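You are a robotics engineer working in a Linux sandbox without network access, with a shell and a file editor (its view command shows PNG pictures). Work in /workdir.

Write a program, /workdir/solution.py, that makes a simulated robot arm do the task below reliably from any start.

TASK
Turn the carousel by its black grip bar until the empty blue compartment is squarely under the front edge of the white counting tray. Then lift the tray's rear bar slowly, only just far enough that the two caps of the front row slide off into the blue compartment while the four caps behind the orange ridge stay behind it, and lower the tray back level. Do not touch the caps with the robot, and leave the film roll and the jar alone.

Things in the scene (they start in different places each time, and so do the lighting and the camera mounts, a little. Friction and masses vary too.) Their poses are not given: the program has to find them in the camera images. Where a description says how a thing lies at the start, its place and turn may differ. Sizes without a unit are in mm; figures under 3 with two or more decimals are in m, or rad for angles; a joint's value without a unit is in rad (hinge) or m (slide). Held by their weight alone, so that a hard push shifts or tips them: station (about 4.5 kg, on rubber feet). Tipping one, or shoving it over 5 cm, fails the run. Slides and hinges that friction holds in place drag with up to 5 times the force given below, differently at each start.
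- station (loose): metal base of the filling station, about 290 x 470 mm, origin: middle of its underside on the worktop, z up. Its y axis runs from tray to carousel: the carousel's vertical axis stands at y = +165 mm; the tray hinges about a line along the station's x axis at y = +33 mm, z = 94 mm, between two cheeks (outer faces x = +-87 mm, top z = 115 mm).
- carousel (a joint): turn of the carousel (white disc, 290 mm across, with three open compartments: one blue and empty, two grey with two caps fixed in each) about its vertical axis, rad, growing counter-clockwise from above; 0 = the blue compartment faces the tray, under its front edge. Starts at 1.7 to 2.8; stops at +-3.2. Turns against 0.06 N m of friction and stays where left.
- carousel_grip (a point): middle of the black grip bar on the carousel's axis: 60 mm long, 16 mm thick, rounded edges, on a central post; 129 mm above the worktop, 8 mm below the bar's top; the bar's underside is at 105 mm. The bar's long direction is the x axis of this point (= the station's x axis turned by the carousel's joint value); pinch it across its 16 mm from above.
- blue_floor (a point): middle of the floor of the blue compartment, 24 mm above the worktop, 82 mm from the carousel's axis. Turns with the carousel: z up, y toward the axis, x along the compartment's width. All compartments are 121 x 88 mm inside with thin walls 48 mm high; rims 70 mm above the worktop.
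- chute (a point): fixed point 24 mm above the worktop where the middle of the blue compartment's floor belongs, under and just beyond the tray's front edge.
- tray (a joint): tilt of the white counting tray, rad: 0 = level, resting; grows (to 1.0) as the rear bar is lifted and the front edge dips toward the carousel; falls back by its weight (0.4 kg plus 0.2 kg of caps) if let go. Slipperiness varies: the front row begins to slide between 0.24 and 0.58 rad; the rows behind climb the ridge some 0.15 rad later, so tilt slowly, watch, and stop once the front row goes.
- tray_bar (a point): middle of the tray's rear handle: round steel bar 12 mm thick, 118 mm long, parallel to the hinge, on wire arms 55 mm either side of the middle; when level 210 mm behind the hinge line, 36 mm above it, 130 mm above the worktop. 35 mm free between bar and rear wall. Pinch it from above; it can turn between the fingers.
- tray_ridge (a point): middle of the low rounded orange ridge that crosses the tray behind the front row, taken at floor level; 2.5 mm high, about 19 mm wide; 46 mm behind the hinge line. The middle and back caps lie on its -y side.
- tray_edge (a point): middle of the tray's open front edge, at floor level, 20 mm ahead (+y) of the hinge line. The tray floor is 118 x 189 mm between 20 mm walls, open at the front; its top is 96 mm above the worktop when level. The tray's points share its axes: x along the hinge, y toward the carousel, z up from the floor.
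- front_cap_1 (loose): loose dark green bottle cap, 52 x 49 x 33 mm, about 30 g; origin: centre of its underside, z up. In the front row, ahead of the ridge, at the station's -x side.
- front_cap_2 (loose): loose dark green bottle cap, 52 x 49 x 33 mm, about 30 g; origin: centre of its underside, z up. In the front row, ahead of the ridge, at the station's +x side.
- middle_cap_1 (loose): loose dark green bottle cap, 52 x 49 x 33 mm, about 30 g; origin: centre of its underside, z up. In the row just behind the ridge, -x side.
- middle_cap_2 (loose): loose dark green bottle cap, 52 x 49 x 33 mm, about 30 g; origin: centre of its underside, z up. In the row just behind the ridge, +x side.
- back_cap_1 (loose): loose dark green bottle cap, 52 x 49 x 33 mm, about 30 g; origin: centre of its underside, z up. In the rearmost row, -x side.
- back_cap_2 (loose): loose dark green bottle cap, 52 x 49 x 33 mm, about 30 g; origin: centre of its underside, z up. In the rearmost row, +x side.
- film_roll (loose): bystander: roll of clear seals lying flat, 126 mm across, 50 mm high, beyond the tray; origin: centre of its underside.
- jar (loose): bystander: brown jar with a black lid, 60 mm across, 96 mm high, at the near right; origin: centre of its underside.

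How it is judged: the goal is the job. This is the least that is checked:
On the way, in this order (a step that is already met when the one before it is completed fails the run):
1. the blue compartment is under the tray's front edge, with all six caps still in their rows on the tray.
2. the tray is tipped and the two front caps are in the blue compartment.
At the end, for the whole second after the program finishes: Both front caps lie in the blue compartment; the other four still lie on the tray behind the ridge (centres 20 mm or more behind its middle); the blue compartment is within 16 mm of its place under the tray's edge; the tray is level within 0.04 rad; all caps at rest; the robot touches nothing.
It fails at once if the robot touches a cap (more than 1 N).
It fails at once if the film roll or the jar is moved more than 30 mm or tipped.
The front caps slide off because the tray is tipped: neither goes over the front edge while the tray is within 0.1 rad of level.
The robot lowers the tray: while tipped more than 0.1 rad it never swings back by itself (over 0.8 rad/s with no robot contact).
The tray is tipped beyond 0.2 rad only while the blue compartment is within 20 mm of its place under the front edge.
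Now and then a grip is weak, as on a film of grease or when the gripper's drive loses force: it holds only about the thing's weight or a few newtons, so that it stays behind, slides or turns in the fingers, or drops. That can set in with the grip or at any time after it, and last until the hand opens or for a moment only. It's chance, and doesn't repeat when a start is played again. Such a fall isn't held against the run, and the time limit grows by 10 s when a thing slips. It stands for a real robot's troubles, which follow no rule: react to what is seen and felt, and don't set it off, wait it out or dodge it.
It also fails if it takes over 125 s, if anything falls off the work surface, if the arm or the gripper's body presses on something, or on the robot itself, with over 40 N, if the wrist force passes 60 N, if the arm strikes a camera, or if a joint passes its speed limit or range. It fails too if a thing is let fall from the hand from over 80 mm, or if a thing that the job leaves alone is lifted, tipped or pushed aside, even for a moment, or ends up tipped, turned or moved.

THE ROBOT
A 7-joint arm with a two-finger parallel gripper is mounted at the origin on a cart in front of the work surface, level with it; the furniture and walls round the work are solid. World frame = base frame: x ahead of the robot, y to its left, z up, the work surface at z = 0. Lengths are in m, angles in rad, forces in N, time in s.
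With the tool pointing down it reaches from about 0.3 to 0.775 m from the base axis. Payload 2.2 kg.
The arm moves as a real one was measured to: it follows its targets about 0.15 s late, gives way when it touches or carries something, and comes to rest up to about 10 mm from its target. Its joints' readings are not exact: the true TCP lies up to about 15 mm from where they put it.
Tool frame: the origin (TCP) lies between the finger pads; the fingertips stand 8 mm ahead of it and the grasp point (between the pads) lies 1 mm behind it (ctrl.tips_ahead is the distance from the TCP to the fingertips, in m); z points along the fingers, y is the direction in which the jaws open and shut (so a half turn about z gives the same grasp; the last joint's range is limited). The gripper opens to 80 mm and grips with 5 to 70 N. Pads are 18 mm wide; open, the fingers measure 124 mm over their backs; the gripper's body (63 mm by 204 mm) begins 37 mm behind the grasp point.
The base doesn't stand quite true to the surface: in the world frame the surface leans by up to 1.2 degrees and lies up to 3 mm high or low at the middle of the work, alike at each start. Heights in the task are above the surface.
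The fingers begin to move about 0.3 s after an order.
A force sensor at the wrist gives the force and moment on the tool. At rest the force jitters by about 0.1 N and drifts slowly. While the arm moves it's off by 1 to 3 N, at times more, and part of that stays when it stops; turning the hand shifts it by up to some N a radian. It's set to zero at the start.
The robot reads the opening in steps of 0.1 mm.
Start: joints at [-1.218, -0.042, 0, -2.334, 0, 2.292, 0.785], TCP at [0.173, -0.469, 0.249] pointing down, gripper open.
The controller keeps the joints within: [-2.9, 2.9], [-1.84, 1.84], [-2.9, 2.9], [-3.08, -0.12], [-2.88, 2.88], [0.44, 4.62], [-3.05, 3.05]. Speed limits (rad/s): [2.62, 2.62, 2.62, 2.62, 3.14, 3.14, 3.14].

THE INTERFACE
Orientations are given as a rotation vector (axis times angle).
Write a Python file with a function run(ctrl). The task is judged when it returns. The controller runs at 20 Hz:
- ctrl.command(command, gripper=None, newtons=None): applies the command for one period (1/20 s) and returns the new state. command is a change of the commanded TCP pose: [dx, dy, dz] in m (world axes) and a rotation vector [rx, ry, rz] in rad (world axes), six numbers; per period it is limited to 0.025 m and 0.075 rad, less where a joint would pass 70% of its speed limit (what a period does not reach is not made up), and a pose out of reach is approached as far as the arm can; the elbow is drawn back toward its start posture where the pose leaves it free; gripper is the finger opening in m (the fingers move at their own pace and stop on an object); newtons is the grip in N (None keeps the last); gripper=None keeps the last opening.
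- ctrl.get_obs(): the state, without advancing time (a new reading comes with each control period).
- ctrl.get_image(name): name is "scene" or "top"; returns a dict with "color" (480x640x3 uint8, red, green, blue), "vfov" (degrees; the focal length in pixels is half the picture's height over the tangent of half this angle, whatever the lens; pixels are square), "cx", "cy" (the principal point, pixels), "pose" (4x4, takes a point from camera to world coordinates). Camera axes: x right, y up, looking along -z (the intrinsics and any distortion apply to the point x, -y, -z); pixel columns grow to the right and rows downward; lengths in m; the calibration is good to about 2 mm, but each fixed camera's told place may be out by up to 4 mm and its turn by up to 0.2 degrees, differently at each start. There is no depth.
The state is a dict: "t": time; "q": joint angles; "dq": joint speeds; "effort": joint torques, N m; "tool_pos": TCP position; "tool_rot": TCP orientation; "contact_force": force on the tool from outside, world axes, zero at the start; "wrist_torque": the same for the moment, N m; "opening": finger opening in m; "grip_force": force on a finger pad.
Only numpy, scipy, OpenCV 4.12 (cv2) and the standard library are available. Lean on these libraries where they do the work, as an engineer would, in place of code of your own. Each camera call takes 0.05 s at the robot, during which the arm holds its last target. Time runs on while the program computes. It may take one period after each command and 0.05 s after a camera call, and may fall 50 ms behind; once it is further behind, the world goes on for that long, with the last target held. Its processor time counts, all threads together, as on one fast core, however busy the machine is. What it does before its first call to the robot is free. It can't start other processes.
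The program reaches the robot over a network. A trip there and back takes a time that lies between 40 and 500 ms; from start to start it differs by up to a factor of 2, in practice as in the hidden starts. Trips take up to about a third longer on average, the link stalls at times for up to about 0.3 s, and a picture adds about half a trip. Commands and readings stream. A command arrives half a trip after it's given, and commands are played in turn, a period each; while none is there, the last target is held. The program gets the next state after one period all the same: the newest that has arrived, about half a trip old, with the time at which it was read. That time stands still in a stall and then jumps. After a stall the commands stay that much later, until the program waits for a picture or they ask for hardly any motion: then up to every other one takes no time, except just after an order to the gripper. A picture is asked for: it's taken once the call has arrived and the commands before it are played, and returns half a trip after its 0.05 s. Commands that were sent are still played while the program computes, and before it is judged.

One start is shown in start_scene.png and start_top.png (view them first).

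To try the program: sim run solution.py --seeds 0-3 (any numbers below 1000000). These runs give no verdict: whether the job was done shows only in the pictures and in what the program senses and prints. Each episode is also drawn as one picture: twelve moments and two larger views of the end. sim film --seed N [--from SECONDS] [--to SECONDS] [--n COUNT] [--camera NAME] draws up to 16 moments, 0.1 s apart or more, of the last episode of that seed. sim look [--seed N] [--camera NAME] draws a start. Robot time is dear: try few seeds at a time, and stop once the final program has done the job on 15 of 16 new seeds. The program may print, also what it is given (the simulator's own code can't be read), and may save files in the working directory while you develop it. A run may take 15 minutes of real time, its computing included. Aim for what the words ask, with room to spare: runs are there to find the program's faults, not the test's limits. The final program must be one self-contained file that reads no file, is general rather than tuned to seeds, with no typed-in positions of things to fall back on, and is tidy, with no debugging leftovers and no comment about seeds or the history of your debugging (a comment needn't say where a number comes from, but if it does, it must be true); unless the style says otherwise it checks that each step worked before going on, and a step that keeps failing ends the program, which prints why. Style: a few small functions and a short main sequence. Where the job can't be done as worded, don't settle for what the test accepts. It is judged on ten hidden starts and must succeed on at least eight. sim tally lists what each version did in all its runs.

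View /workdir/start_scene.png

View /workdir/start_top.png

```bash
cd /workdir; ls -la; sim --help; sim run --help; sim look --help; sim film --help; nproc; python3 -c "import matplotlib; print(matplotlib.__version__)"; python3 -V
```

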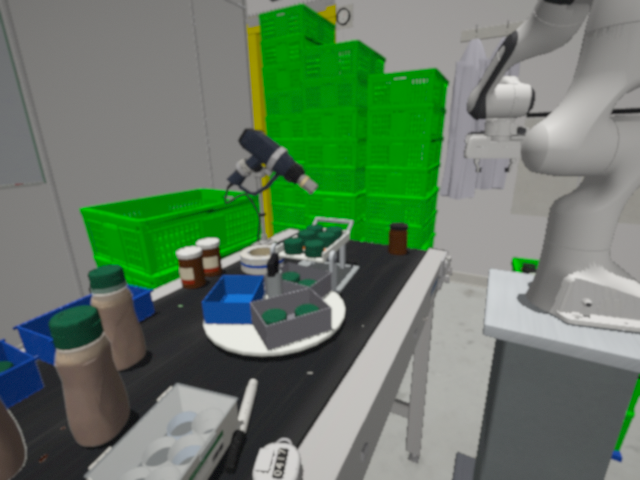

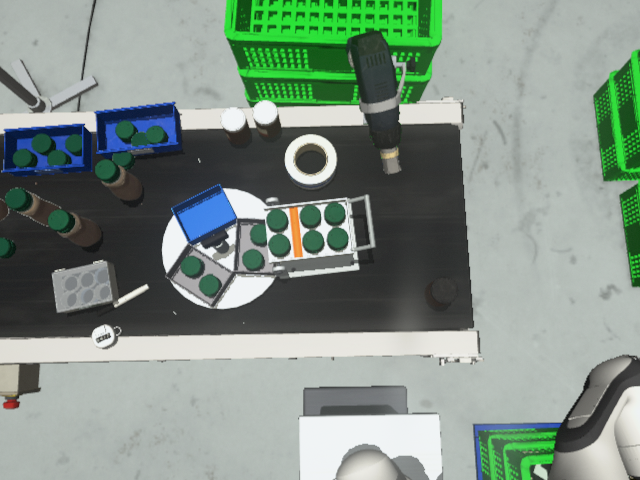

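```text
total 740
drwxr-xr-x  3 agent agent   4096 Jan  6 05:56 .
drwxr-xr-x 23 root  root    4096 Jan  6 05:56 ..
drwxr-xr-x  2 agent agent   4096 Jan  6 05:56 pics
-rw-r--r--  1 agent agent 355298 Jan  1  1970 start_scene.png
-rw-r--r--  1 agent agent 386657 Jan  1  1970 start_top.png
usage: sim [-h] {run,look,film,tally} ...

positional arguments:
  {run,look,film,tally}

options:
  -h, --help            show this help message and exit
usage: sim run [-h] [--seeds SEEDS] [--film] program

positional arguments:
  program

options:
  -h, --help     show this help message and exit
  --seeds SEEDS
  --film
usage: sim look [-h] [--seed SEED] [--camera CAMERA]

options:
  -h, --help       show this help message and exit
  --seed SEED
  --camera CAMERA
usage: sim film [-h] [--seed SEED] [--from START] [--to STOP] [--n N]
                [--camera CAMERA]

options:
  -h, --help       show this help message and exit
  --seed SEED
  --from START
  --to STOP
  --n N
  --camera CAMERA
4
Python 3.13.15
Traceback (most recent call last):
  File "<string>", line 1, in <module>
    import matplotlib; print(matplotlib.__version__)
    ^^^^^^^^^^^^^^^^^
ModuleNotFoundError: No module named 'matplotlib'
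```

```bash
cd /workdir; mkdir -p data; cat > probe.py <<'E'
import numpy as np, pickle, time, os
def run(ctrl):
    d={n:ctrl.get_image(n) for n in ("top","scene")}
    o=ctrl.get_obs()
    print(o, ctrl.tips_ahead, [a for a in dir(ctrl) if not a.startswith('_')])
    for n in d: print(n,{k:v for k,v in d[n].items() if k!='color'})
    k=len(os.listdir('data'))
    pickle.dump(d,open(f'data/s{time.time_ns()}.pkl','wb'))
E
sim run probe.py --seeds 0-3; ls data pics
```

```text
seed 0: ran (2.47 s)
  peaks (forces smoothed over 0.04 s; joint_speed as a share of its limit): {'wrist_N': 0.06, 'joint_speed': 0.0}
  printed:
    {'t': 0.975, 'q': array([-1.21809813e+00, -4.23589987e-02,  1.80420728e-04, -2.33633552e+00,
           -1.05582774e-06,  2.29236433e+00,  7.85409294e-01]), 'dq': array([ 3.65551737e-05, -2.09852445e-04,  7.10937220e-04,  1.82485351e-03,
           -8.17473288e-06, -1.66718903e-03,  9.38476941e-05]), 'effort': array([ -0.28150905, -27.05854191,  -0.32490532,  21.05646959,
             0.48059835,   2.3784202 ,   0.03641108]), 'tool_pos': array([ 0.17251844, -0.46842812,  0.24859864]), 'tool_rot': array([-2.57611069e+00,  1.79652548e+00,  2.08418565e-03]), 'contact_force': array([ 0.05125072,  0.08165658, -0.07148336]), 'wrist_torque': array([ 0.00223371, -0.00102472,  0.00205595]), 'grip_force': 0.0, 'opening': 0.08054599999999999} 0.008 ['MotionError', 'command', 'get_image', 'get_obs', 'tips_ahead']
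    top {'vfov': 44.19201903327506, 'cx': 318.73045469451245, 'cy': 233.02055533031645, 'pose': array([[-2.80856612e-03,  9.74772912e-01, -2.23181276e-01,
             2.83739358e-01],
           [-9.99995473e-01, -2.97865320e-03, -4.25470500e-04,
             1.07783082e-01],
           [-1.07951674e-03,  2.23179071e-01,  9.74776865e-01,
             1.38278248e+00],
           [ 0.00000000e+00,  0.00000000e+00,  0.00000000e+00,
             1.00000000e+00]])}
    scene {'vfov': 74.0, 'cx': 320.9579934064793, 'cy': 234.94232403796028, 'pose': array([[-0.88181048,  0.11488117, -0.45739764,  0.16300197],
           [-0.47038052, -0.28406399,  0.83549375,  0.77832102],
           [-0.0339477 ,  0.95189809,  0.30452847,  0.35296864],
           [ 0.        ,  0.        ,  0.        ,  1.        ]])}
seed 1: ran (2.06 s)
  peaks (forces smoothed over 0.04 s; joint_speed as a share of its limit): {'wrist_N': 0.06, 'joint_speed': 0.0}
  printed:
    {'t': 0.65, 'q': array([-1.21808941e+00, -4.23525003e-02,  1.84214730e-04, -2.33631958e+00,
            1.20678654e-05,  2.29237544e+00,  7.85396261e-01]), 'dq': array([-1.32075632e-04, -4.90659917e-04, -1.71599476e-05, -5.71448679e-04,
            1.09488655e-03,  5.95849786e-04, -6.08467049e-04]), 'effort': array([ -0.27802314, -27.05981709,  -0.32841459,  21.06281172,
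             0.46957184,   2.37819751,   0.04224755]), 'tool_pos': array([ 0.17252837, -0.46843324,  0.24860323]), 'tool_rot': array([-2.57612898e+00,  1.79650595e+00,  2.04901569e-03]), 'contact_force': array([ 0.00905418,  0.08412237, -0.00983836]), 'wrist_torque': array([ 0.01186922,  0.01405428, -0.00010597]), 'grip_force': 0.0, 'opening': 0.08054599999999999} 0.008 ['MotionError', 'command', 'get_image', 'get_obs', 'tips_ahead']
    top {'vfov': 44.19201903327506, 'cx': 318.73045469451245, 'cy': 233.02055533031645, 'pose': array([[-0.01908007,  0.97979576, -0.19908849,  0.28601654],
           [-0.99981599, -0.0183024 ,  0.0057459 ,  0.09634413],
           [ 0.00198601,  0.19916149,  0.97996467,  1.37988201],
           [ 0.        ,  0.        ,  0.        ,  1.        ]])}
    scene {'vfov': 74.0, 'cx': 320.9579934064793, 'cy': 234.94232403796028, 'pose': array([[-0.86138479,  0.14882761, -0.48566097,  0.17826362],
           [-0.50777853, -0.27735138,  0.81562073,  0.79611099],
           [-0.01331186,  0.94917151,  0.31447773,  0.3577383 ],
           [ 0.        ,  0.        ,  0.        ,  1.        ]])}
seed 2: ran (1.99 s)
  peaks (forces smoothed over 0.04 s; joint_speed as a share of its limit): {'wrist_N': 0.06, 'joint_speed': 0.0}
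  printed:
    {'t': 0.6083, 'q': array([-1.21809682e+00, -4.23522037e-02,  1.82369244e-04, -2.33631586e+00,
           -2.18024647e-05,  2.29237197e+00,  7.85386213e-01]), 'dq': array([ 7.03399520e-04, -6.48205716e-04, -8.82429849e-05,  5.68360627e-04,
            2.16983638e-04, -1.56700335e-04, -1.11171281e-03]), 'effort': array([ -0.2805615 , -27.05853354,  -0.35437623,  21.06715594,
             0.46848256,   2.36597073,   0.05769025]), 'tool_pos': array([ 0.1725211 , -0.46843671,  0.24860438]), 'tool_rot': array([-2.57616681e+00,  1.79648794e+00,  2.07182376e-03]), 'contact_force': array([-0.02496151, -0.08193297, -0.11887079]), 'wrist_torque': array([-0.00187827,  0.00459781, -0.0047512 ]), 'grip_force': 0.0, 'opening': 0.08054599999999999} 0.008 ['MotionError', 'command', 'get_image', 'get_obs', 'tips_ahead']
    top {'vfov': 44.19201903327506, 'cx': 318.73045469451245, 'cy': 233.02055533031645, 'pose': array([[-0.02414812,  0.97585049, -0.21710066,  0.27028414],
           [-0.99965886, -0.02573248, -0.00447333,  0.08971545],
           [-0.00995184,  0.21691857,  0.97613897,  1.40635388],
           [ 0.        ,  0.        ,  0.        ,  1.        ]])}
    scene {'vfov': 74.0, 'cx': 320.9579934064793, 'cy': 234.94232403796028, 'pose': array([[-0.86874539,  0.15293344, -0.47105499,  0.15887813],
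           [-0.49522224, -0.27982627,  0.82246713,  0.77638551],
           [-0.00603084,  0.94779144,  0.31883383,  0.36350084],
           [ 0.        ,  0.        ,  0.        ,  1.        ]])}
seed 3: ran (1.97 s)
  peaks (forces smoothed over 0.04 s; joint_speed as a share of its limit): {'wrist_N': 0.06, 'joint_speed': 0.0}
  printed:
    {'t': 0.5833, 'q': array([-1.21810968e+00, -4.23692047e-02,  1.90492878e-04, -2.33630697e+00,
            1.57642267e-05,  2.29237928e+00,  7.85393796e-01]), 'dq': array([ 1.38228922e-04, -4.74116605e-04,  1.04499865e-06, -1.78034122e-03,
            2.68518084e-04, -7.76185651e-05,  1.14231244e-03]), 'effort': array([ -0.28262597, -27.06876766,  -0.31691076,  21.05166345,
             0.48848431,   2.36685551,   0.05084087]), 'tool_pos': array([ 0.17252466, -0.4684424 ,  0.24861733]), 'tool_rot': array([-2.57613031e+00,  1.79653363e+00,  2.00406127e-03]), 'contact_force': array([-0.20482435, -0.07024207, -0.01003549]), 'wrist_torque': array([0.00140992, 0.01630585, 0.00680734]), 'grip_force': 0.0, 'opening': 0.08054599999999999} 0.008 ['MotionError', 'command', 'get_image', 'get_obs', 'tips_ahead']
    top {'vfov': 44.19201903327506, 'cx': 318.73045469451245, 'cy': 233.02055533031645, 'pose': array([[-0.01226719,  0.9784871 , -0.20594299,  0.28581055],
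           [-0.99988581, -0.01382151, -0.00611033,  0.08917529],
           [-0.00882532,  0.20584451,  0.97854491,  1.40183804],
           [ 0.        ,  0.        ,  0.        ,  1.        ]])}
    scene {'vfov': 74.0, 'cx': 320.9579934064793, 'cy': 234.94232403796028, 'pose': array([[-0.86397404,  0.1657555 , -0.47547237,  0.16774088],
           [-0.5033866 , -0.26129323,  0.82360657,  0.78760044],
           [ 0.01227961,  0.95092111,  0.30918967,  0.36772963],
           [ 0.        ,  0.        ,  0.        ,  1.        ]])}
4 run
data:
s1799215049069694584.pkl
s1799215050492441496.pkl
s1799215050554681846.pkl
s1799215050822858309.pkl

pics:
```

```bash
cd /workdir; cat > v.py <<'E'
import pickle,glob,cv2,numpy as np
fs=sorted(glob.glob('data/s*.pkl'))
T=[];S=[]
for f in fs:
    d=pickle.load(open(f,'rb'))
    T.append(cv2.resize(d['top']['color'][130:340,130:420,::-1],None,fx=3.3,fy=3.3,interpolation=cv2.INTER_CUBIC))
    S.append(cv2.resize(d['scene']['color'][170:380,150:440,::-1],None,fx=3.3,fy=3.3,interpolation=cv2.INTER_CUBIC))
g=lambda L:np.vstack([np.hstack(L[:2]),np.hstack(L[2:4])])
cv2.imwrite('t.png',g(T));cv2.imwrite('s.png',g(S))
E
python3 v.py
```

View /workdir/t.png

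View /workdir/s.png

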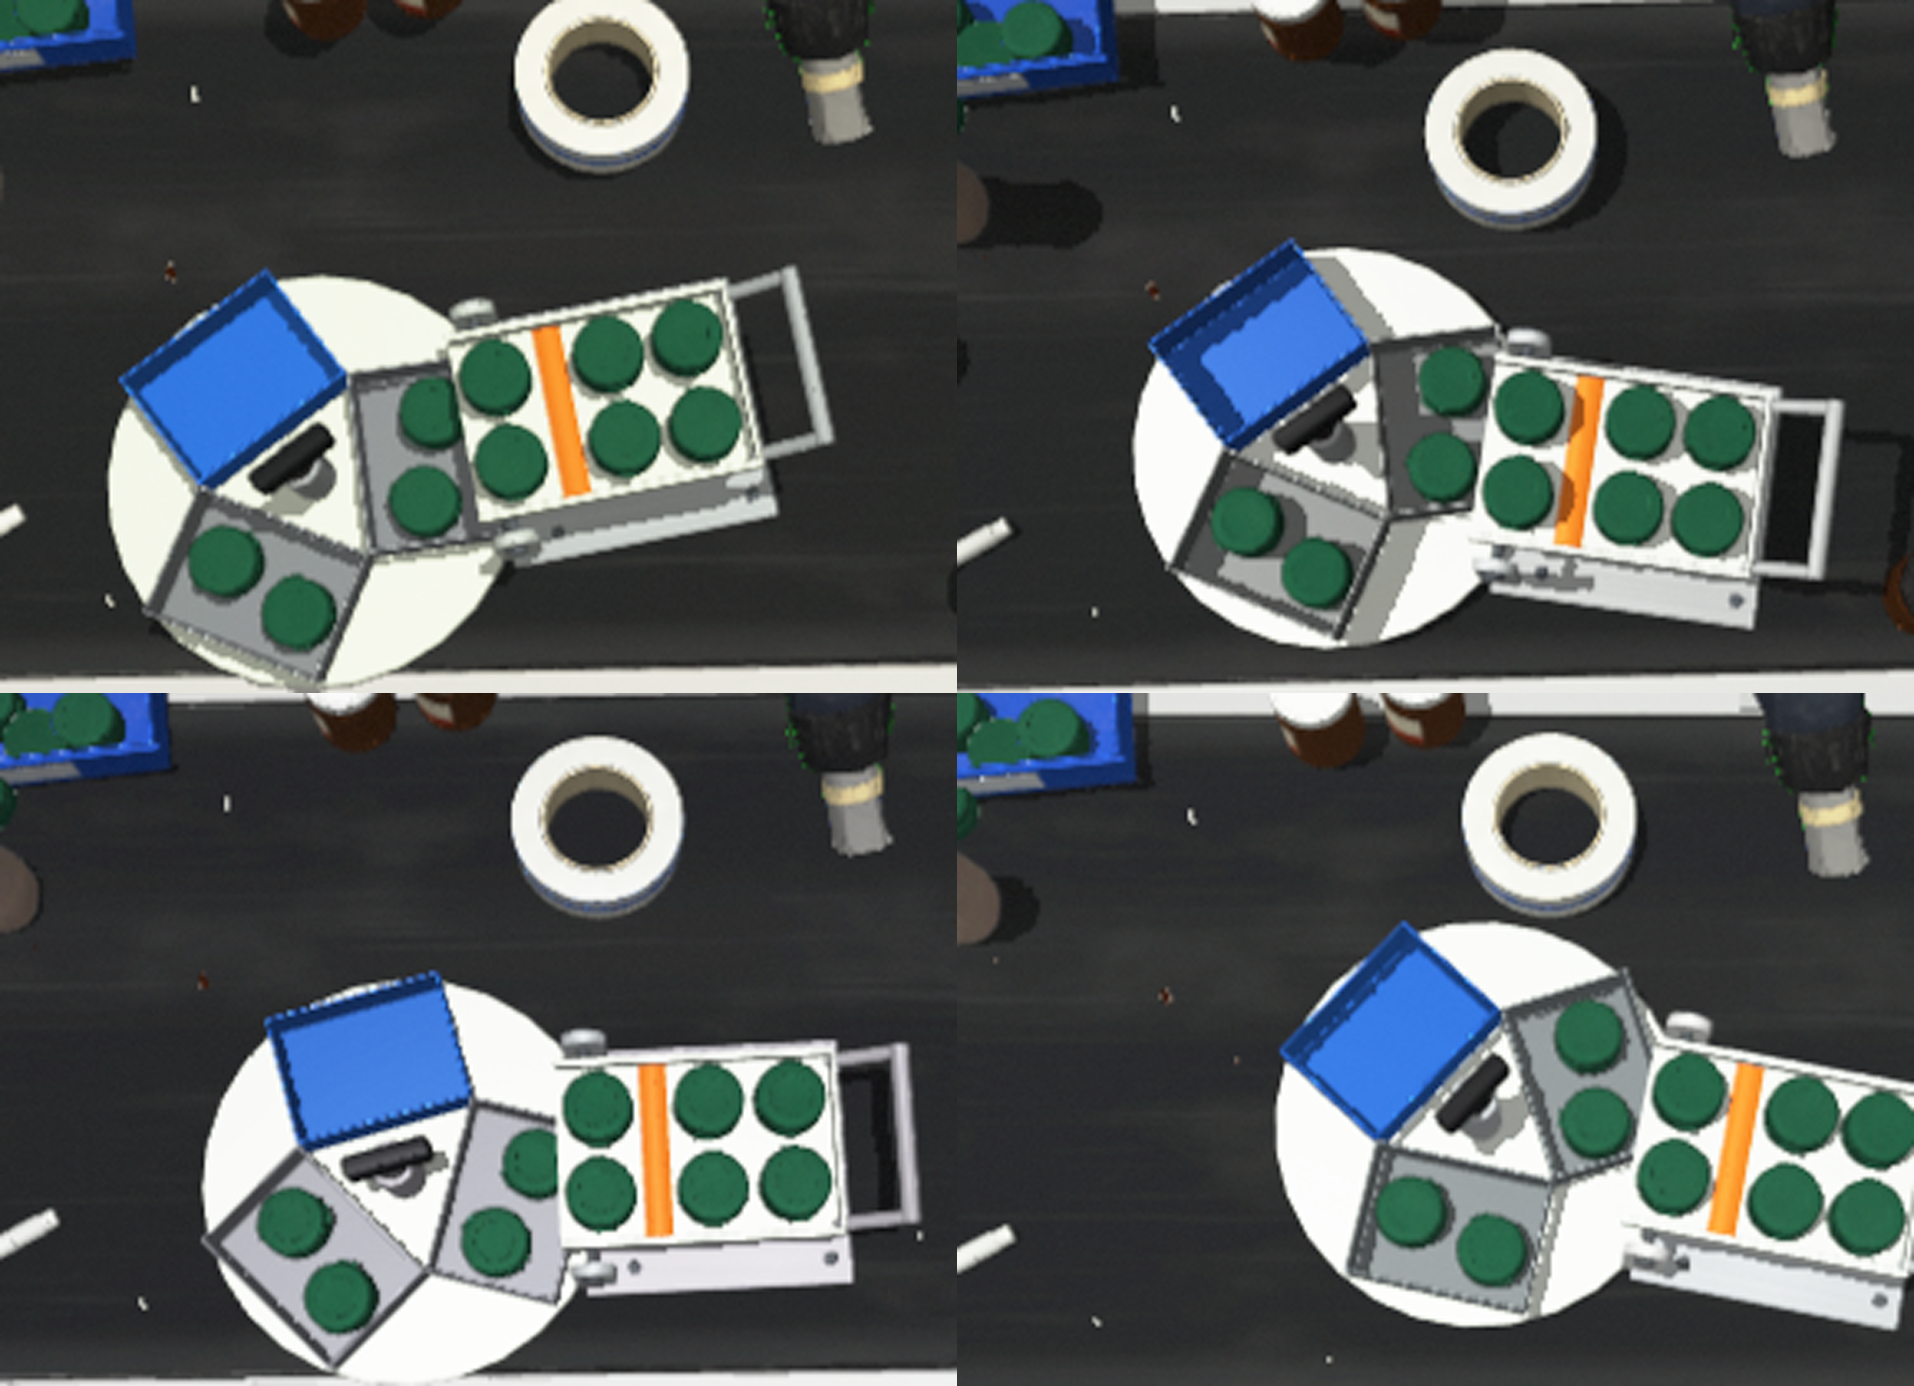

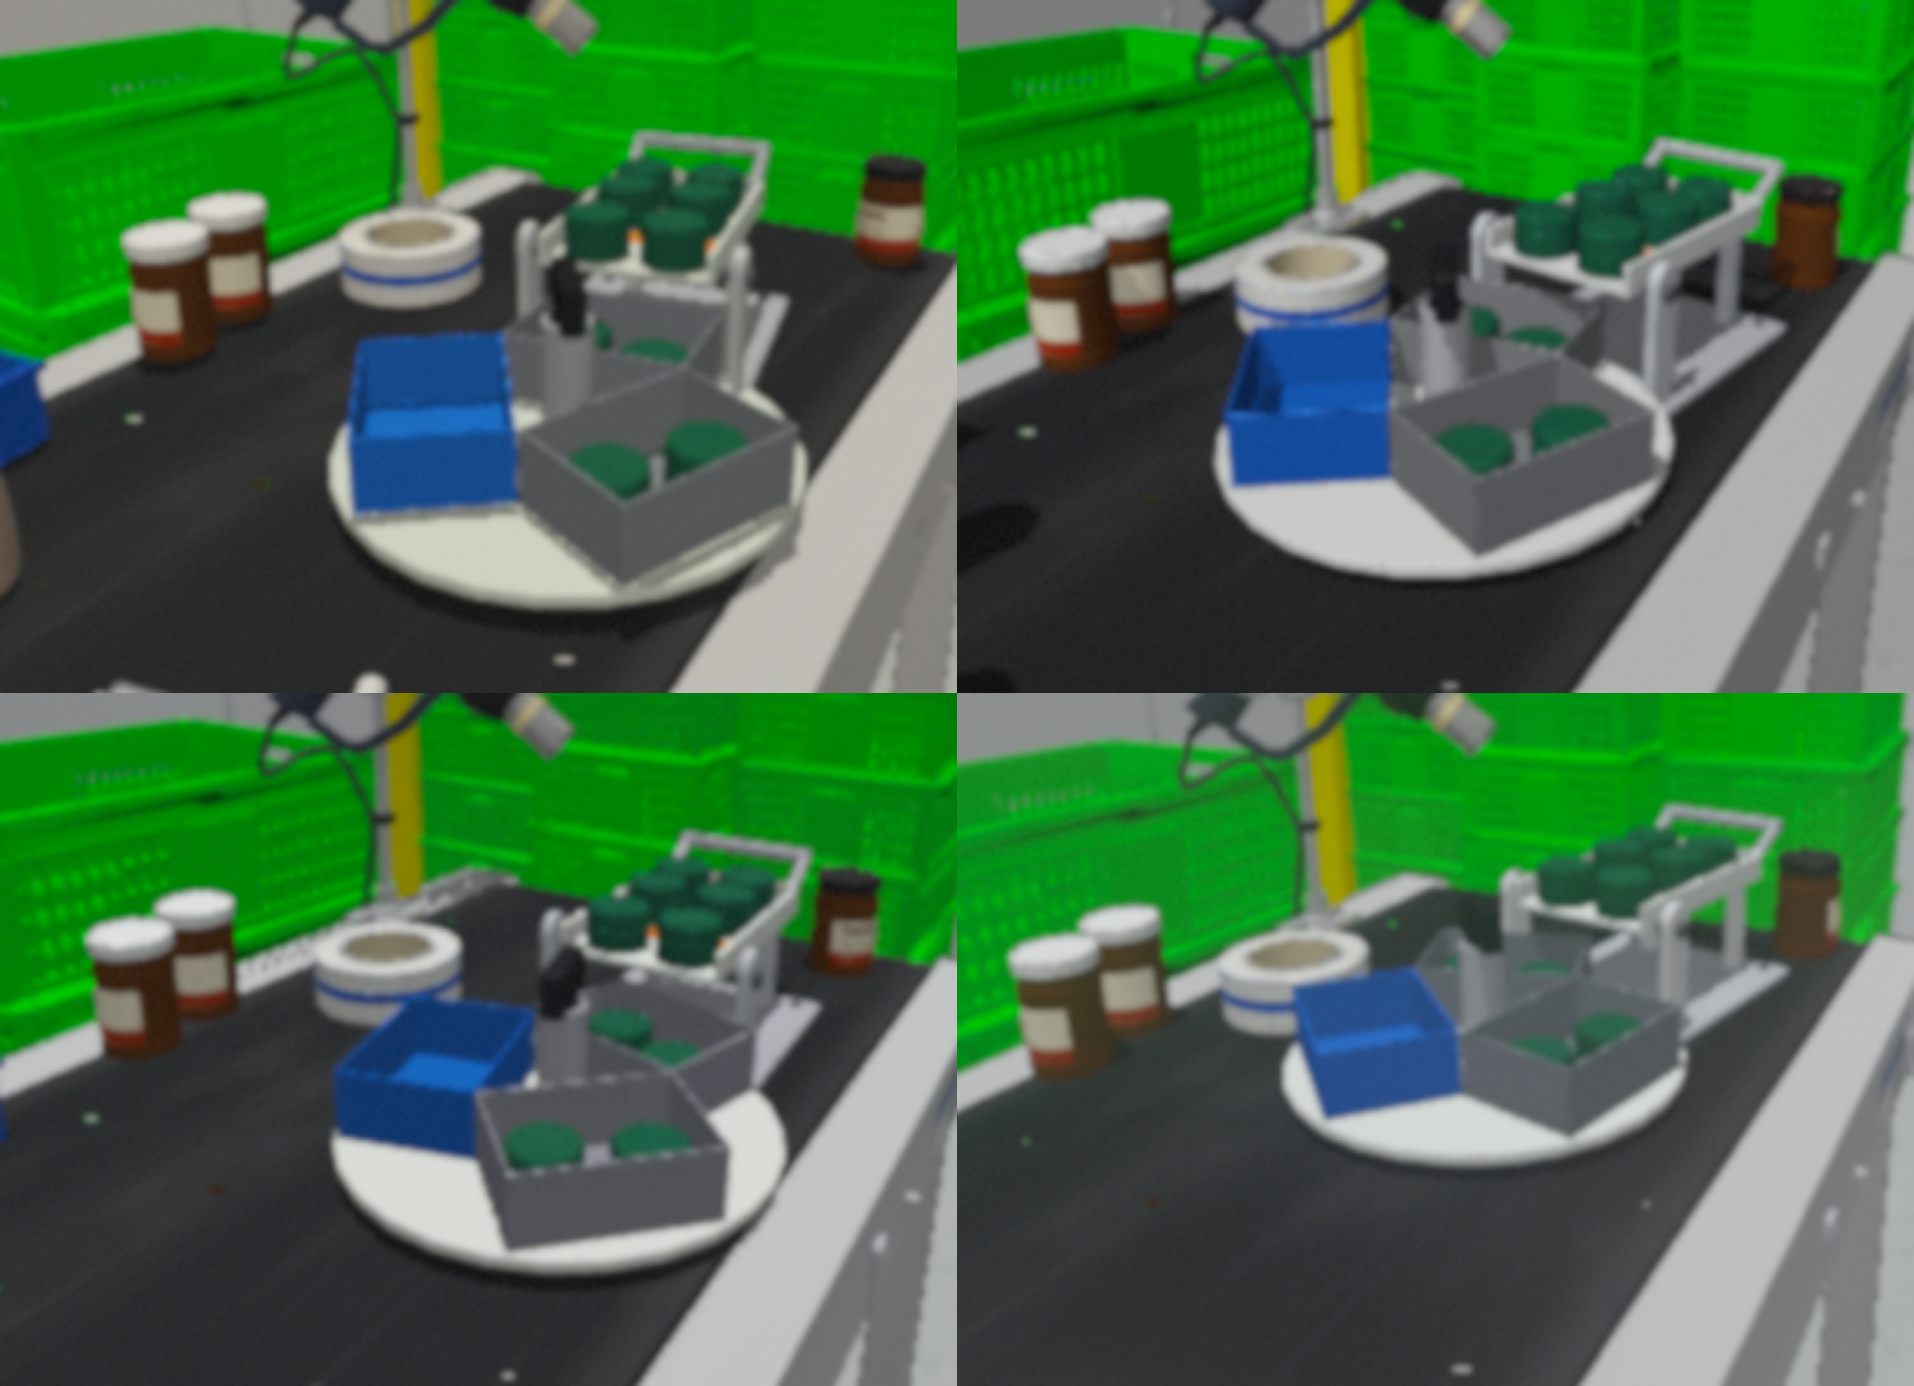

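```bash
cd /workdir; cat > per.py <<'E'
import pickle,glob,cv2,numpy as np
fs=sorted(glob.glob('data/s*.pkl'))
def ray(im,u,v):
    f=240/np.tan(np.radians(im['vfov'])/2)
    return im['pose'][:3,3], im['pose'][:3,:3]@np.array([(u-im['cx'])/f,-(v-im['cy'])/f,-1])
def tri(rs):
    A=sum(np.eye(3)-np.outer(d,d)/(d@d) for o,d in rs); b=sum((np.eye(3)-np.outer(d,d)/(d@d))@o for o,d in rs)
    return np.linalg.solve(A,b)
d=pickle.load(open(fs[0],'rb'))
print('nozzle',tri([ray(d['top'],130+840/3.3,130+135/3.3),ray(d['scene'],150+585/3.3,170+42/3.3)]))
print('grip',tri([ray(d['top'],130+291/3.3-.5,130+458/3.3-.5),ray(d['scene'],150+568/3.3-.5,170+283/3.3-.5)]))
print('bar',tri([ray(d['top'],130+808/3.3-.5,130+355/3.3-.5),ray(d['scene'],150+700/3.3-.5,170+143/3.3-.5)]))
out=[]
for f in fs:
    d=pickle.load(open(f,'rb'))
    hsv=cv2.cvtColor(d['top']['color'],cv2.COLOR_RGB2HSV)[150:340,140:440]
    out.append(np.hstack([hsv[...,0],hsv[...,1],hsv[...,2]]))
cv2.imwrite('t.png',cv2.resize(np.vstack(out),None,fx=2,fy=2,interpolation=cv2.INTER_NEAREST))
d=pickle.load(open(fs[1],'rb'))
hsv=cv2.cvtColor(d['top']['color'],cv2.COLOR_RGB2HSV)
np.set_printoptions(linewidth=250)
print(hsv[255,290:350].T); print(hsv[228,185:250].T);print(hsv[245:272,238].T)
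E
python3 per.py
```

View /workdir/t.png

```text
nozzle [ 0.65521909 -0.04915304  0.20317654]
grip [0.46821663 0.30643813 0.12788414]
bar [ 0.53090768 -0.03026454  0.12777174]
[[ 75  35  56  72  76  76  76  75  75  76  76  75  75  75  75  75  76  75  76  75  76  76  76  77  60  43  11  13  12  13  15  15  14  14  14  19  62  74  76  76  76  75  76  76  75  75  75  75  75  75  75  76  74  74  75  75  76  70  49  38]
 [  5   6  17  75 162 162 156 160 165 167 159 155 160 163 158 158 163 164 166 159 163 160 153 159  16  12 118 212 220 221 214 213 215 217 168  14  25 118 154 159 163 159 156 156 155 155 155 159 158 158 154 162 150 149 153 155 164  49  14  13]
 [104 242 207 119  99  99  98 102  96  93  93  94  94  94  95  95  94  95  97  96  94  94  70  40 110 147 153 156 159 163 247 250 248 244 242 248 184 104  96  93  94  93  95  95  97  97  97  98  97  95  96  93  97  96  95  94  81  93 145 153]]
[[ 75  90   0 120   0  90  60   0   0 111 110 110 110 110 110 111 110 110 110 110 110 110 110 110 110 110 110 110 110 110 109 110 110 109 109 109 109 109 109 109 109 109 109 109 109 109 109 109 109 109 109 109 109 109 109 109 109 109 109 109 109
  109 109 109 110]
 [ 12   6   0   6   0   6   6   0   0 131 174 195 202 204 198 196 198 201 207 205 204 189 197 198 195 201 205 201 198 198 205 199 184 178 179 179 180 181 181 180 181 181 181 182 181 183 181 182 181 182 181 183 180 183 182 182 184 184 184 183 183
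  183 183 187 192]
 [ 43  43  41  42  44  42  44  42  43  99 116 170 110  75  76  78  76  76  75  77  85 132 123 117 118 117 117 117 117 117 117 118 217 231 231 231 231 230 230 231 230 231 230 230 230 229 230 229 230 230 230 229 229 229 229 230 229 229 229 229 229
  228 228 219 161]]
[[110 109 110 110 111 104  53  30  60  60  75  90  70  30  60  30 120  75  45  60  60  60  39  36  40  40  40]
 [193 205 205 202 105  23   9   5   5   5   9   5  15   6   9  13  34  30   8   3   3   3  10   5   3   3   3]
 [ 87  76  76  77  92 123 111  48  49  54  57  55  52  40  27  20  15  17  62 100  97  97 181 243 252 252 252]]
```

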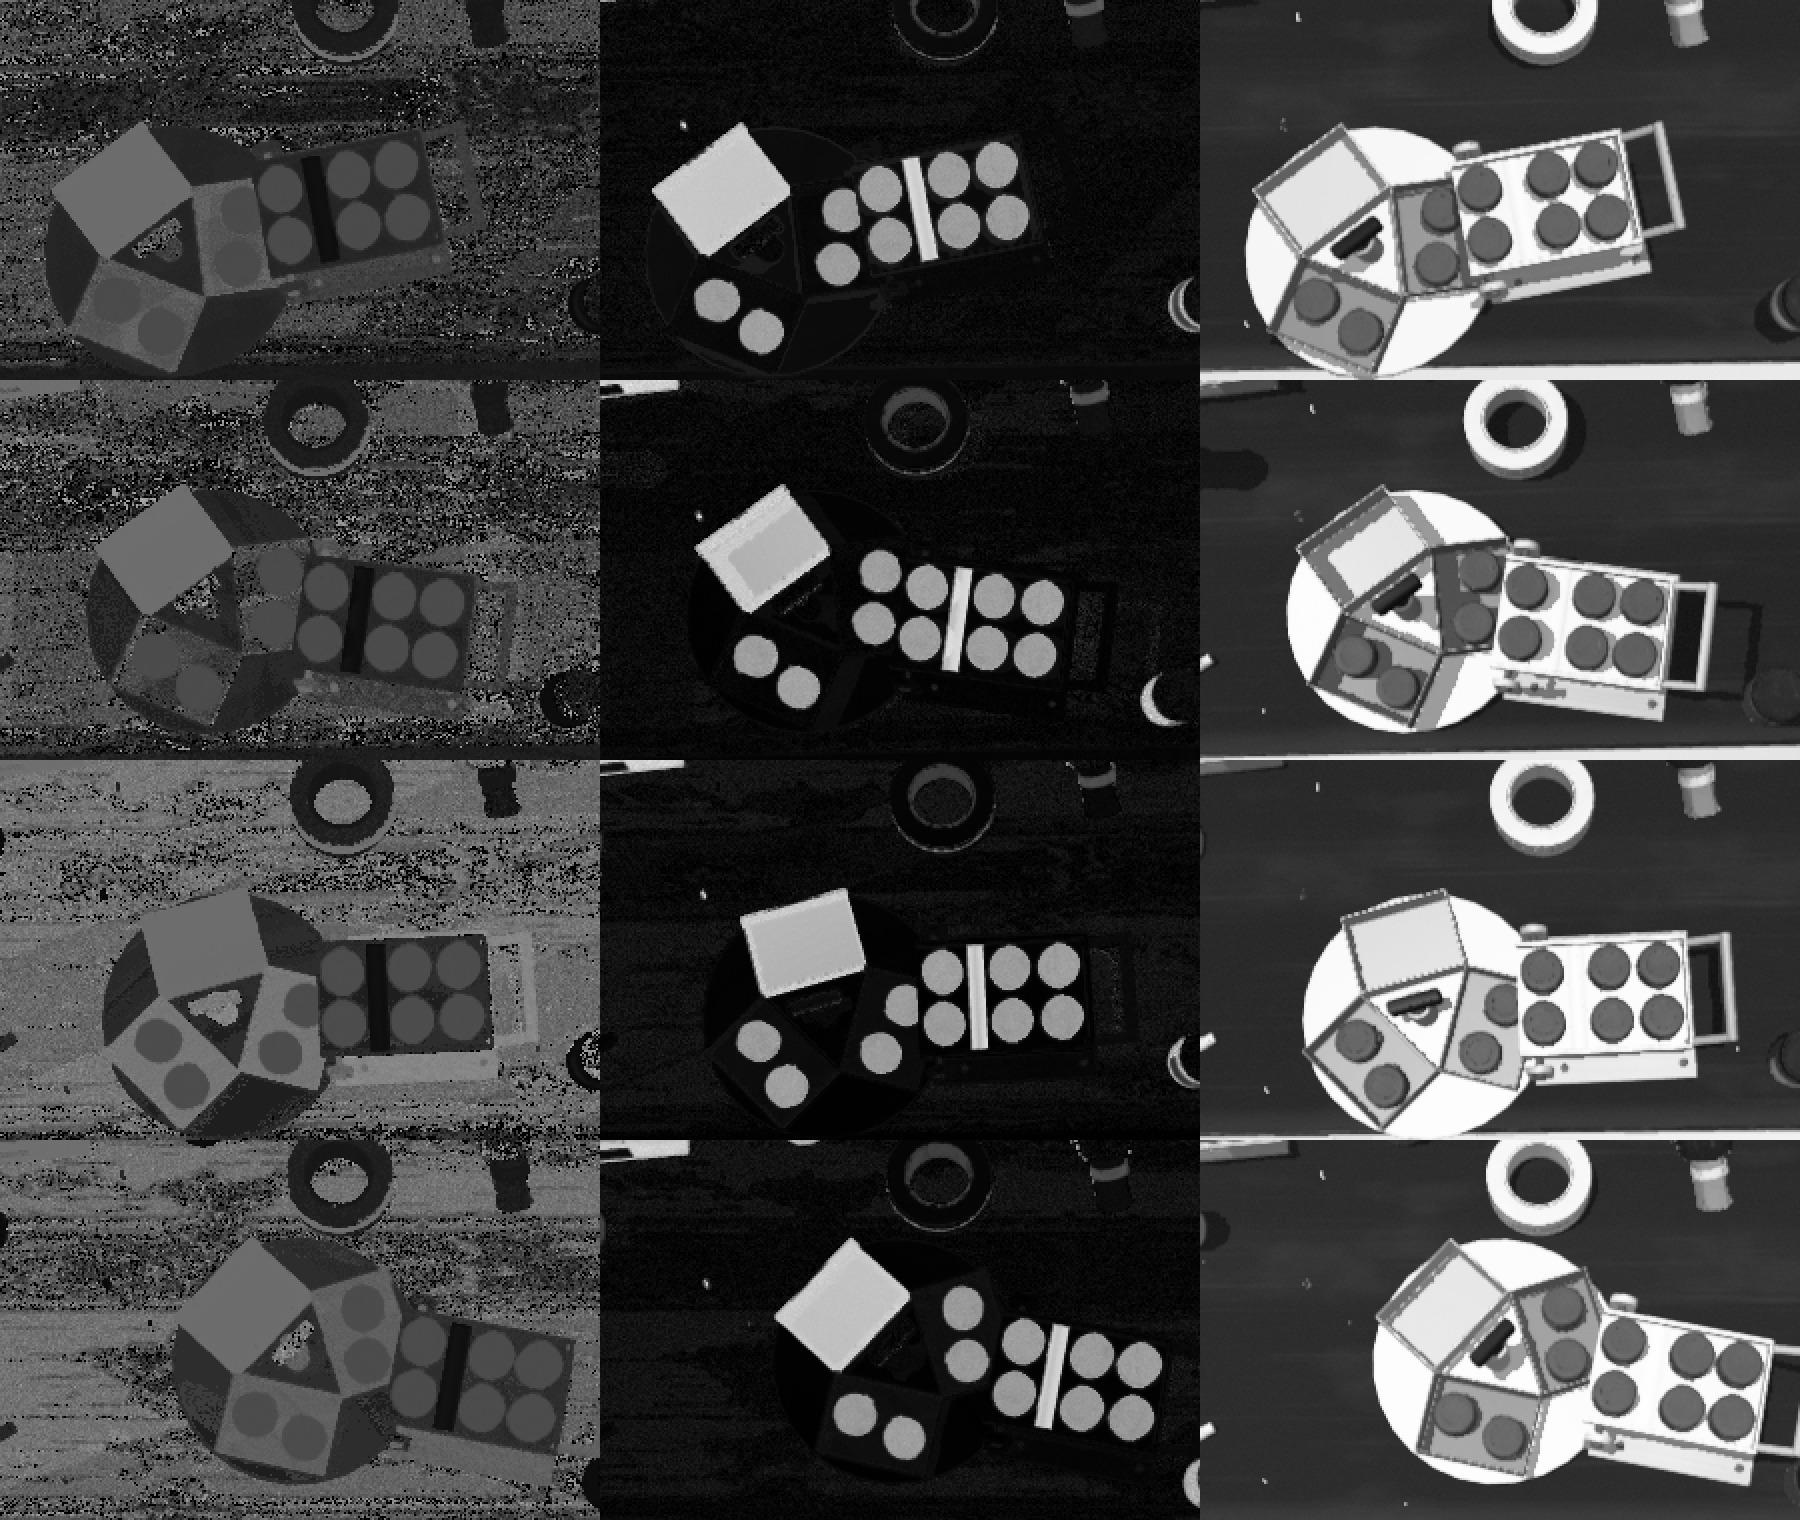

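```bash
cd /workdir; cat > vis.py <<'E'
import itertools
import cv2
import numpy as np
from scipy.optimize import least_squares
from scipy.spatial.transform import Rotation

AXIS = np.array([0.0, 0.165, 0.0])
HINGE = np.array([0.0, 0.033, 0.094])
GRIP = np.array([0.0, 0.165, 0.129])
BAR = np.array([0.0, -0.210, 0.036])
RIDGE = np.array([0.0, -0.046, 0.002])
HUES = {"orange": (6, 22), "green": (66, 90), "blue": (100, 118)}

def rot(axis, angle):
    return Rotation.from_euler(axis, angle)

def box(centre, half):
    return np.array(centre) + np.array(list(itertools.product((-1, 1), repeat=3))) * half

RIDGE_BOX = box(RIDGE + (0, 0, 0.001), (0.059, 0.0095, 0.0005))
BLUE_BOX = box((0, -0.082, 0.046), (0.0625, 0.046, 0.024))

def on_station(station, points):
    return rot("z", station[2]).apply(points) + (station[0], station[1], 0)

def on_tray(station, tilt, points):
    return on_station(station, HINGE + rot("x", -tilt).apply(points))

def on_carousel(station, turn, points):
    return on_station(station, AXIS + rot("z", turn).apply(points))

def focal(image):
    return image["color"].shape[0] / 2 / np.tan(np.radians(image["vfov"]) / 2)

def project(image, points):
    p = (points - image["pose"][:3, 3]) @ image["pose"][:3, :3]
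    return p[:, :2] / p[:, 2:] * (-1, 1) * focal(image) + (image["cx"], image["cy"])

def unproject(image, pixels, height):
    xy = (pixels - (image["cx"], image["cy"])) / focal(image) * (1, -1)
    rays = np.c_[xy, -np.ones(len(xy))] @ image["pose"][:3, :3].T
    eye = image["pose"][:3, 3]
    return (eye + rays * (height - eye[2]) / rays[:, 2:])[:, :2]

def colour_mask(image, name):
    low, high = HUES[name]
    return cv2.inRange(cv2.cvtColor(image["color"], cv2.COLOR_RGB2HSV), (low, 100, 35), (high, 255, 255))

def outlines(image, name):
    contours, _ = cv2.findContours(colour_mask(image, name), cv2.RETR_EXTERNAL, cv2.CHAIN_APPROX_NONE)
    return [c[:, 0].astype(float) for c in contours if cv2.contourArea(c) > 150]

def misfit(image, outline, corners):
    hull = cv2.convexHull(project(image, corners).astype(np.float32))
    return np.array([cv2.pointPolygonTest(hull, tuple(p), True) for p in outline]) - 0.5

def find_station(image):
    flat=lambda o,h: cv2.minAreaRect(unproject(image,o,h).astype(np.float32))
    ridges=[(o,flat(o,0.097)) for o in outlines(image,"orange")]
    blues=[(o,flat(o,0.06)) for o in outlines(image,"blue")]
    for o,r in ridges+blues: print(np.round(r[0],3),np.round(r[1],3))
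    ridge,(rc,rs,ra)=min(ridges,key=lambda c:np.abs(np.sort(c[1][1])-(0.019,0.118)).sum())
    blue,(bc,bs,ba)=min(blues,key=lambda c:np.linalg.norm(np.subtract(c[1][0],rc)))
    yaw=np.radians(ra)+(np.pi/2 if rs[0]<rs[1] else 0)
    if rot("z",-yaw).apply([*np.subtract(bc,rc),0])[1]<0: yaw+=np.pi
    yaw=(yaw+np.pi)%(2*np.pi)-np.pi
    origin=rc-rot("z",yaw).apply(HINGE+RIDGE)[:2]
    d=rot("z",-yaw).apply([*(bc-origin),0])-AXIS
    turn=np.arctan2(d[0],-d[1])
    res=lambda p: np.r_[misfit(image,ridge,on_tray(p,0,RIDGE_BOX)),misfit(image,blue,on_carousel(p,p[3],BLUE_BOX))]
    x0=np.array([*origin,yaw,turn])
    fit=least_squares(lambda e:res(x0+(e-1)),np.ones(4),diff_step=2e-4,loss='soft_l1',f_scale=0.7)
    print(x0,x0+fit.x-1,fit.nfev,np.mean(fit.fun[:len(ridge)]),np.mean(fit.fun[len(ridge):]),np.std(fit.fun))
    return x0+fit.x-1
if __name__=='__main__':
    import pickle,glob,time
    T=[]
    for f in sorted(glob.glob('data/s*.pkl')):
        d=pickle.load(open(f,'rb')); t=time.time(); p=find_station(d['top']); print(time.time()-t)
        row=[]
        for n,(x,y) in (('top',(130,130)),('scene',(150,170))):
            im=d[n]; k=3
            c=cv2.resize(im['color'][y:y+210,x:x+320,::-1],None,fx=k,fy=k,interpolation=cv2.INTER_CUBIC)
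            a=np.linspace(0,6.28,60)
            for P in (on_tray(p,0,RIDGE_BOX),on_carousel(p,p[3],BLUE_BOX),on_carousel(p,p[3],box((0,0,.121),(.03,.008,.016))),on_tray(p,0,box(BAR,(.059,.006,0))),on_carousel(p,0,np.c_[.145*np.cos(a),.145*np.sin(a),a*0+.021])):
                h=cv2.convexHull((((project(im,P)-(x,y)+.5)*k-.5)*16).astype(np.int32))
                cv2.polylines(c,[h],True,(0,0,255),1,cv2.LINE_AA,4)
            row.append(c)
        T.append(np.hstack(row))
    cv2.imwrite('t.png',np.vstack(T[:3]))
E
python3 vis.py
```

View /workdir/t.png

```text
[0.501 0.132] [0.116 0.019]
[0.786 0.289] [0.044 0.055]
[0.799 0.219] [0.043 0.054]
[ 0.077 -0.312] [0.204 0.112]
[0.532 0.356] [0.104 0.128]
[0.776 0.74 ] [0.123 0.187]
[0.818 0.539] [0.126 0.206]
[0.49869017 0.14461724 0.17325284 2.06852995] [0.4986199  0.14481904 0.17721508 2.05206246] 10 0.0063925526716862545 0.017186050609780967 0.4067881047718561
0.019031047821044922
[0.479 0.099] [0.019 0.117]
[ 0.078 -0.307] [0.106 0.181]
[0.573 0.323] [0.105 0.128]
[0.782 0.754] [0.124 0.211]
[0.826 0.537] [0.126 0.207]
[ 0.48160202  0.1121293  -0.16587179  2.38195051] [ 0.48186522  0.11219527 -0.17036892  2.38062956] 15 -0.011006123387928349 0.1008634823863871 0.44772696465059564
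0.022705793380737305
[0.481 0.077] [0.118 0.019]
[0.788 0.281] [0.041 0.053]
[0.802 0.211] [0.038 0.052]
[ 0.081 -0.317] [0.189 0.106]
[0.552 0.277] [0.101 0.128]
[0.776 0.747] [0.123 0.216]
[0.82  0.532] [0.125 0.207]
[0.48057187 0.08994402 0.03935318 1.81039163] [0.48067951 0.08994715 0.03350458 1.80789018] 16 0.07815452459878165 0.3967913990483487 0.4737542361289457
0.028217077255249023
[0.5   0.006] [0.019 0.116]
[0.792 0.286] [0.043 0.056]
[0.805 0.215] [0.041 0.054]
[ 0.095 -0.315] [0.213 0.078]
[0.589 0.239] [0.102 0.128]
[0.782 0.75 ] [0.123 0.215]
[0.825 0.535] [0.126 0.206]
[ 0.50281358  0.01841478 -0.19605526  2.59663958] [ 0.50308885  0.01826384 -0.19635378  2.60546606] 10 0.11036665050710276 0.19828089092426449 0.4382549334902
0.014011859893798828
```

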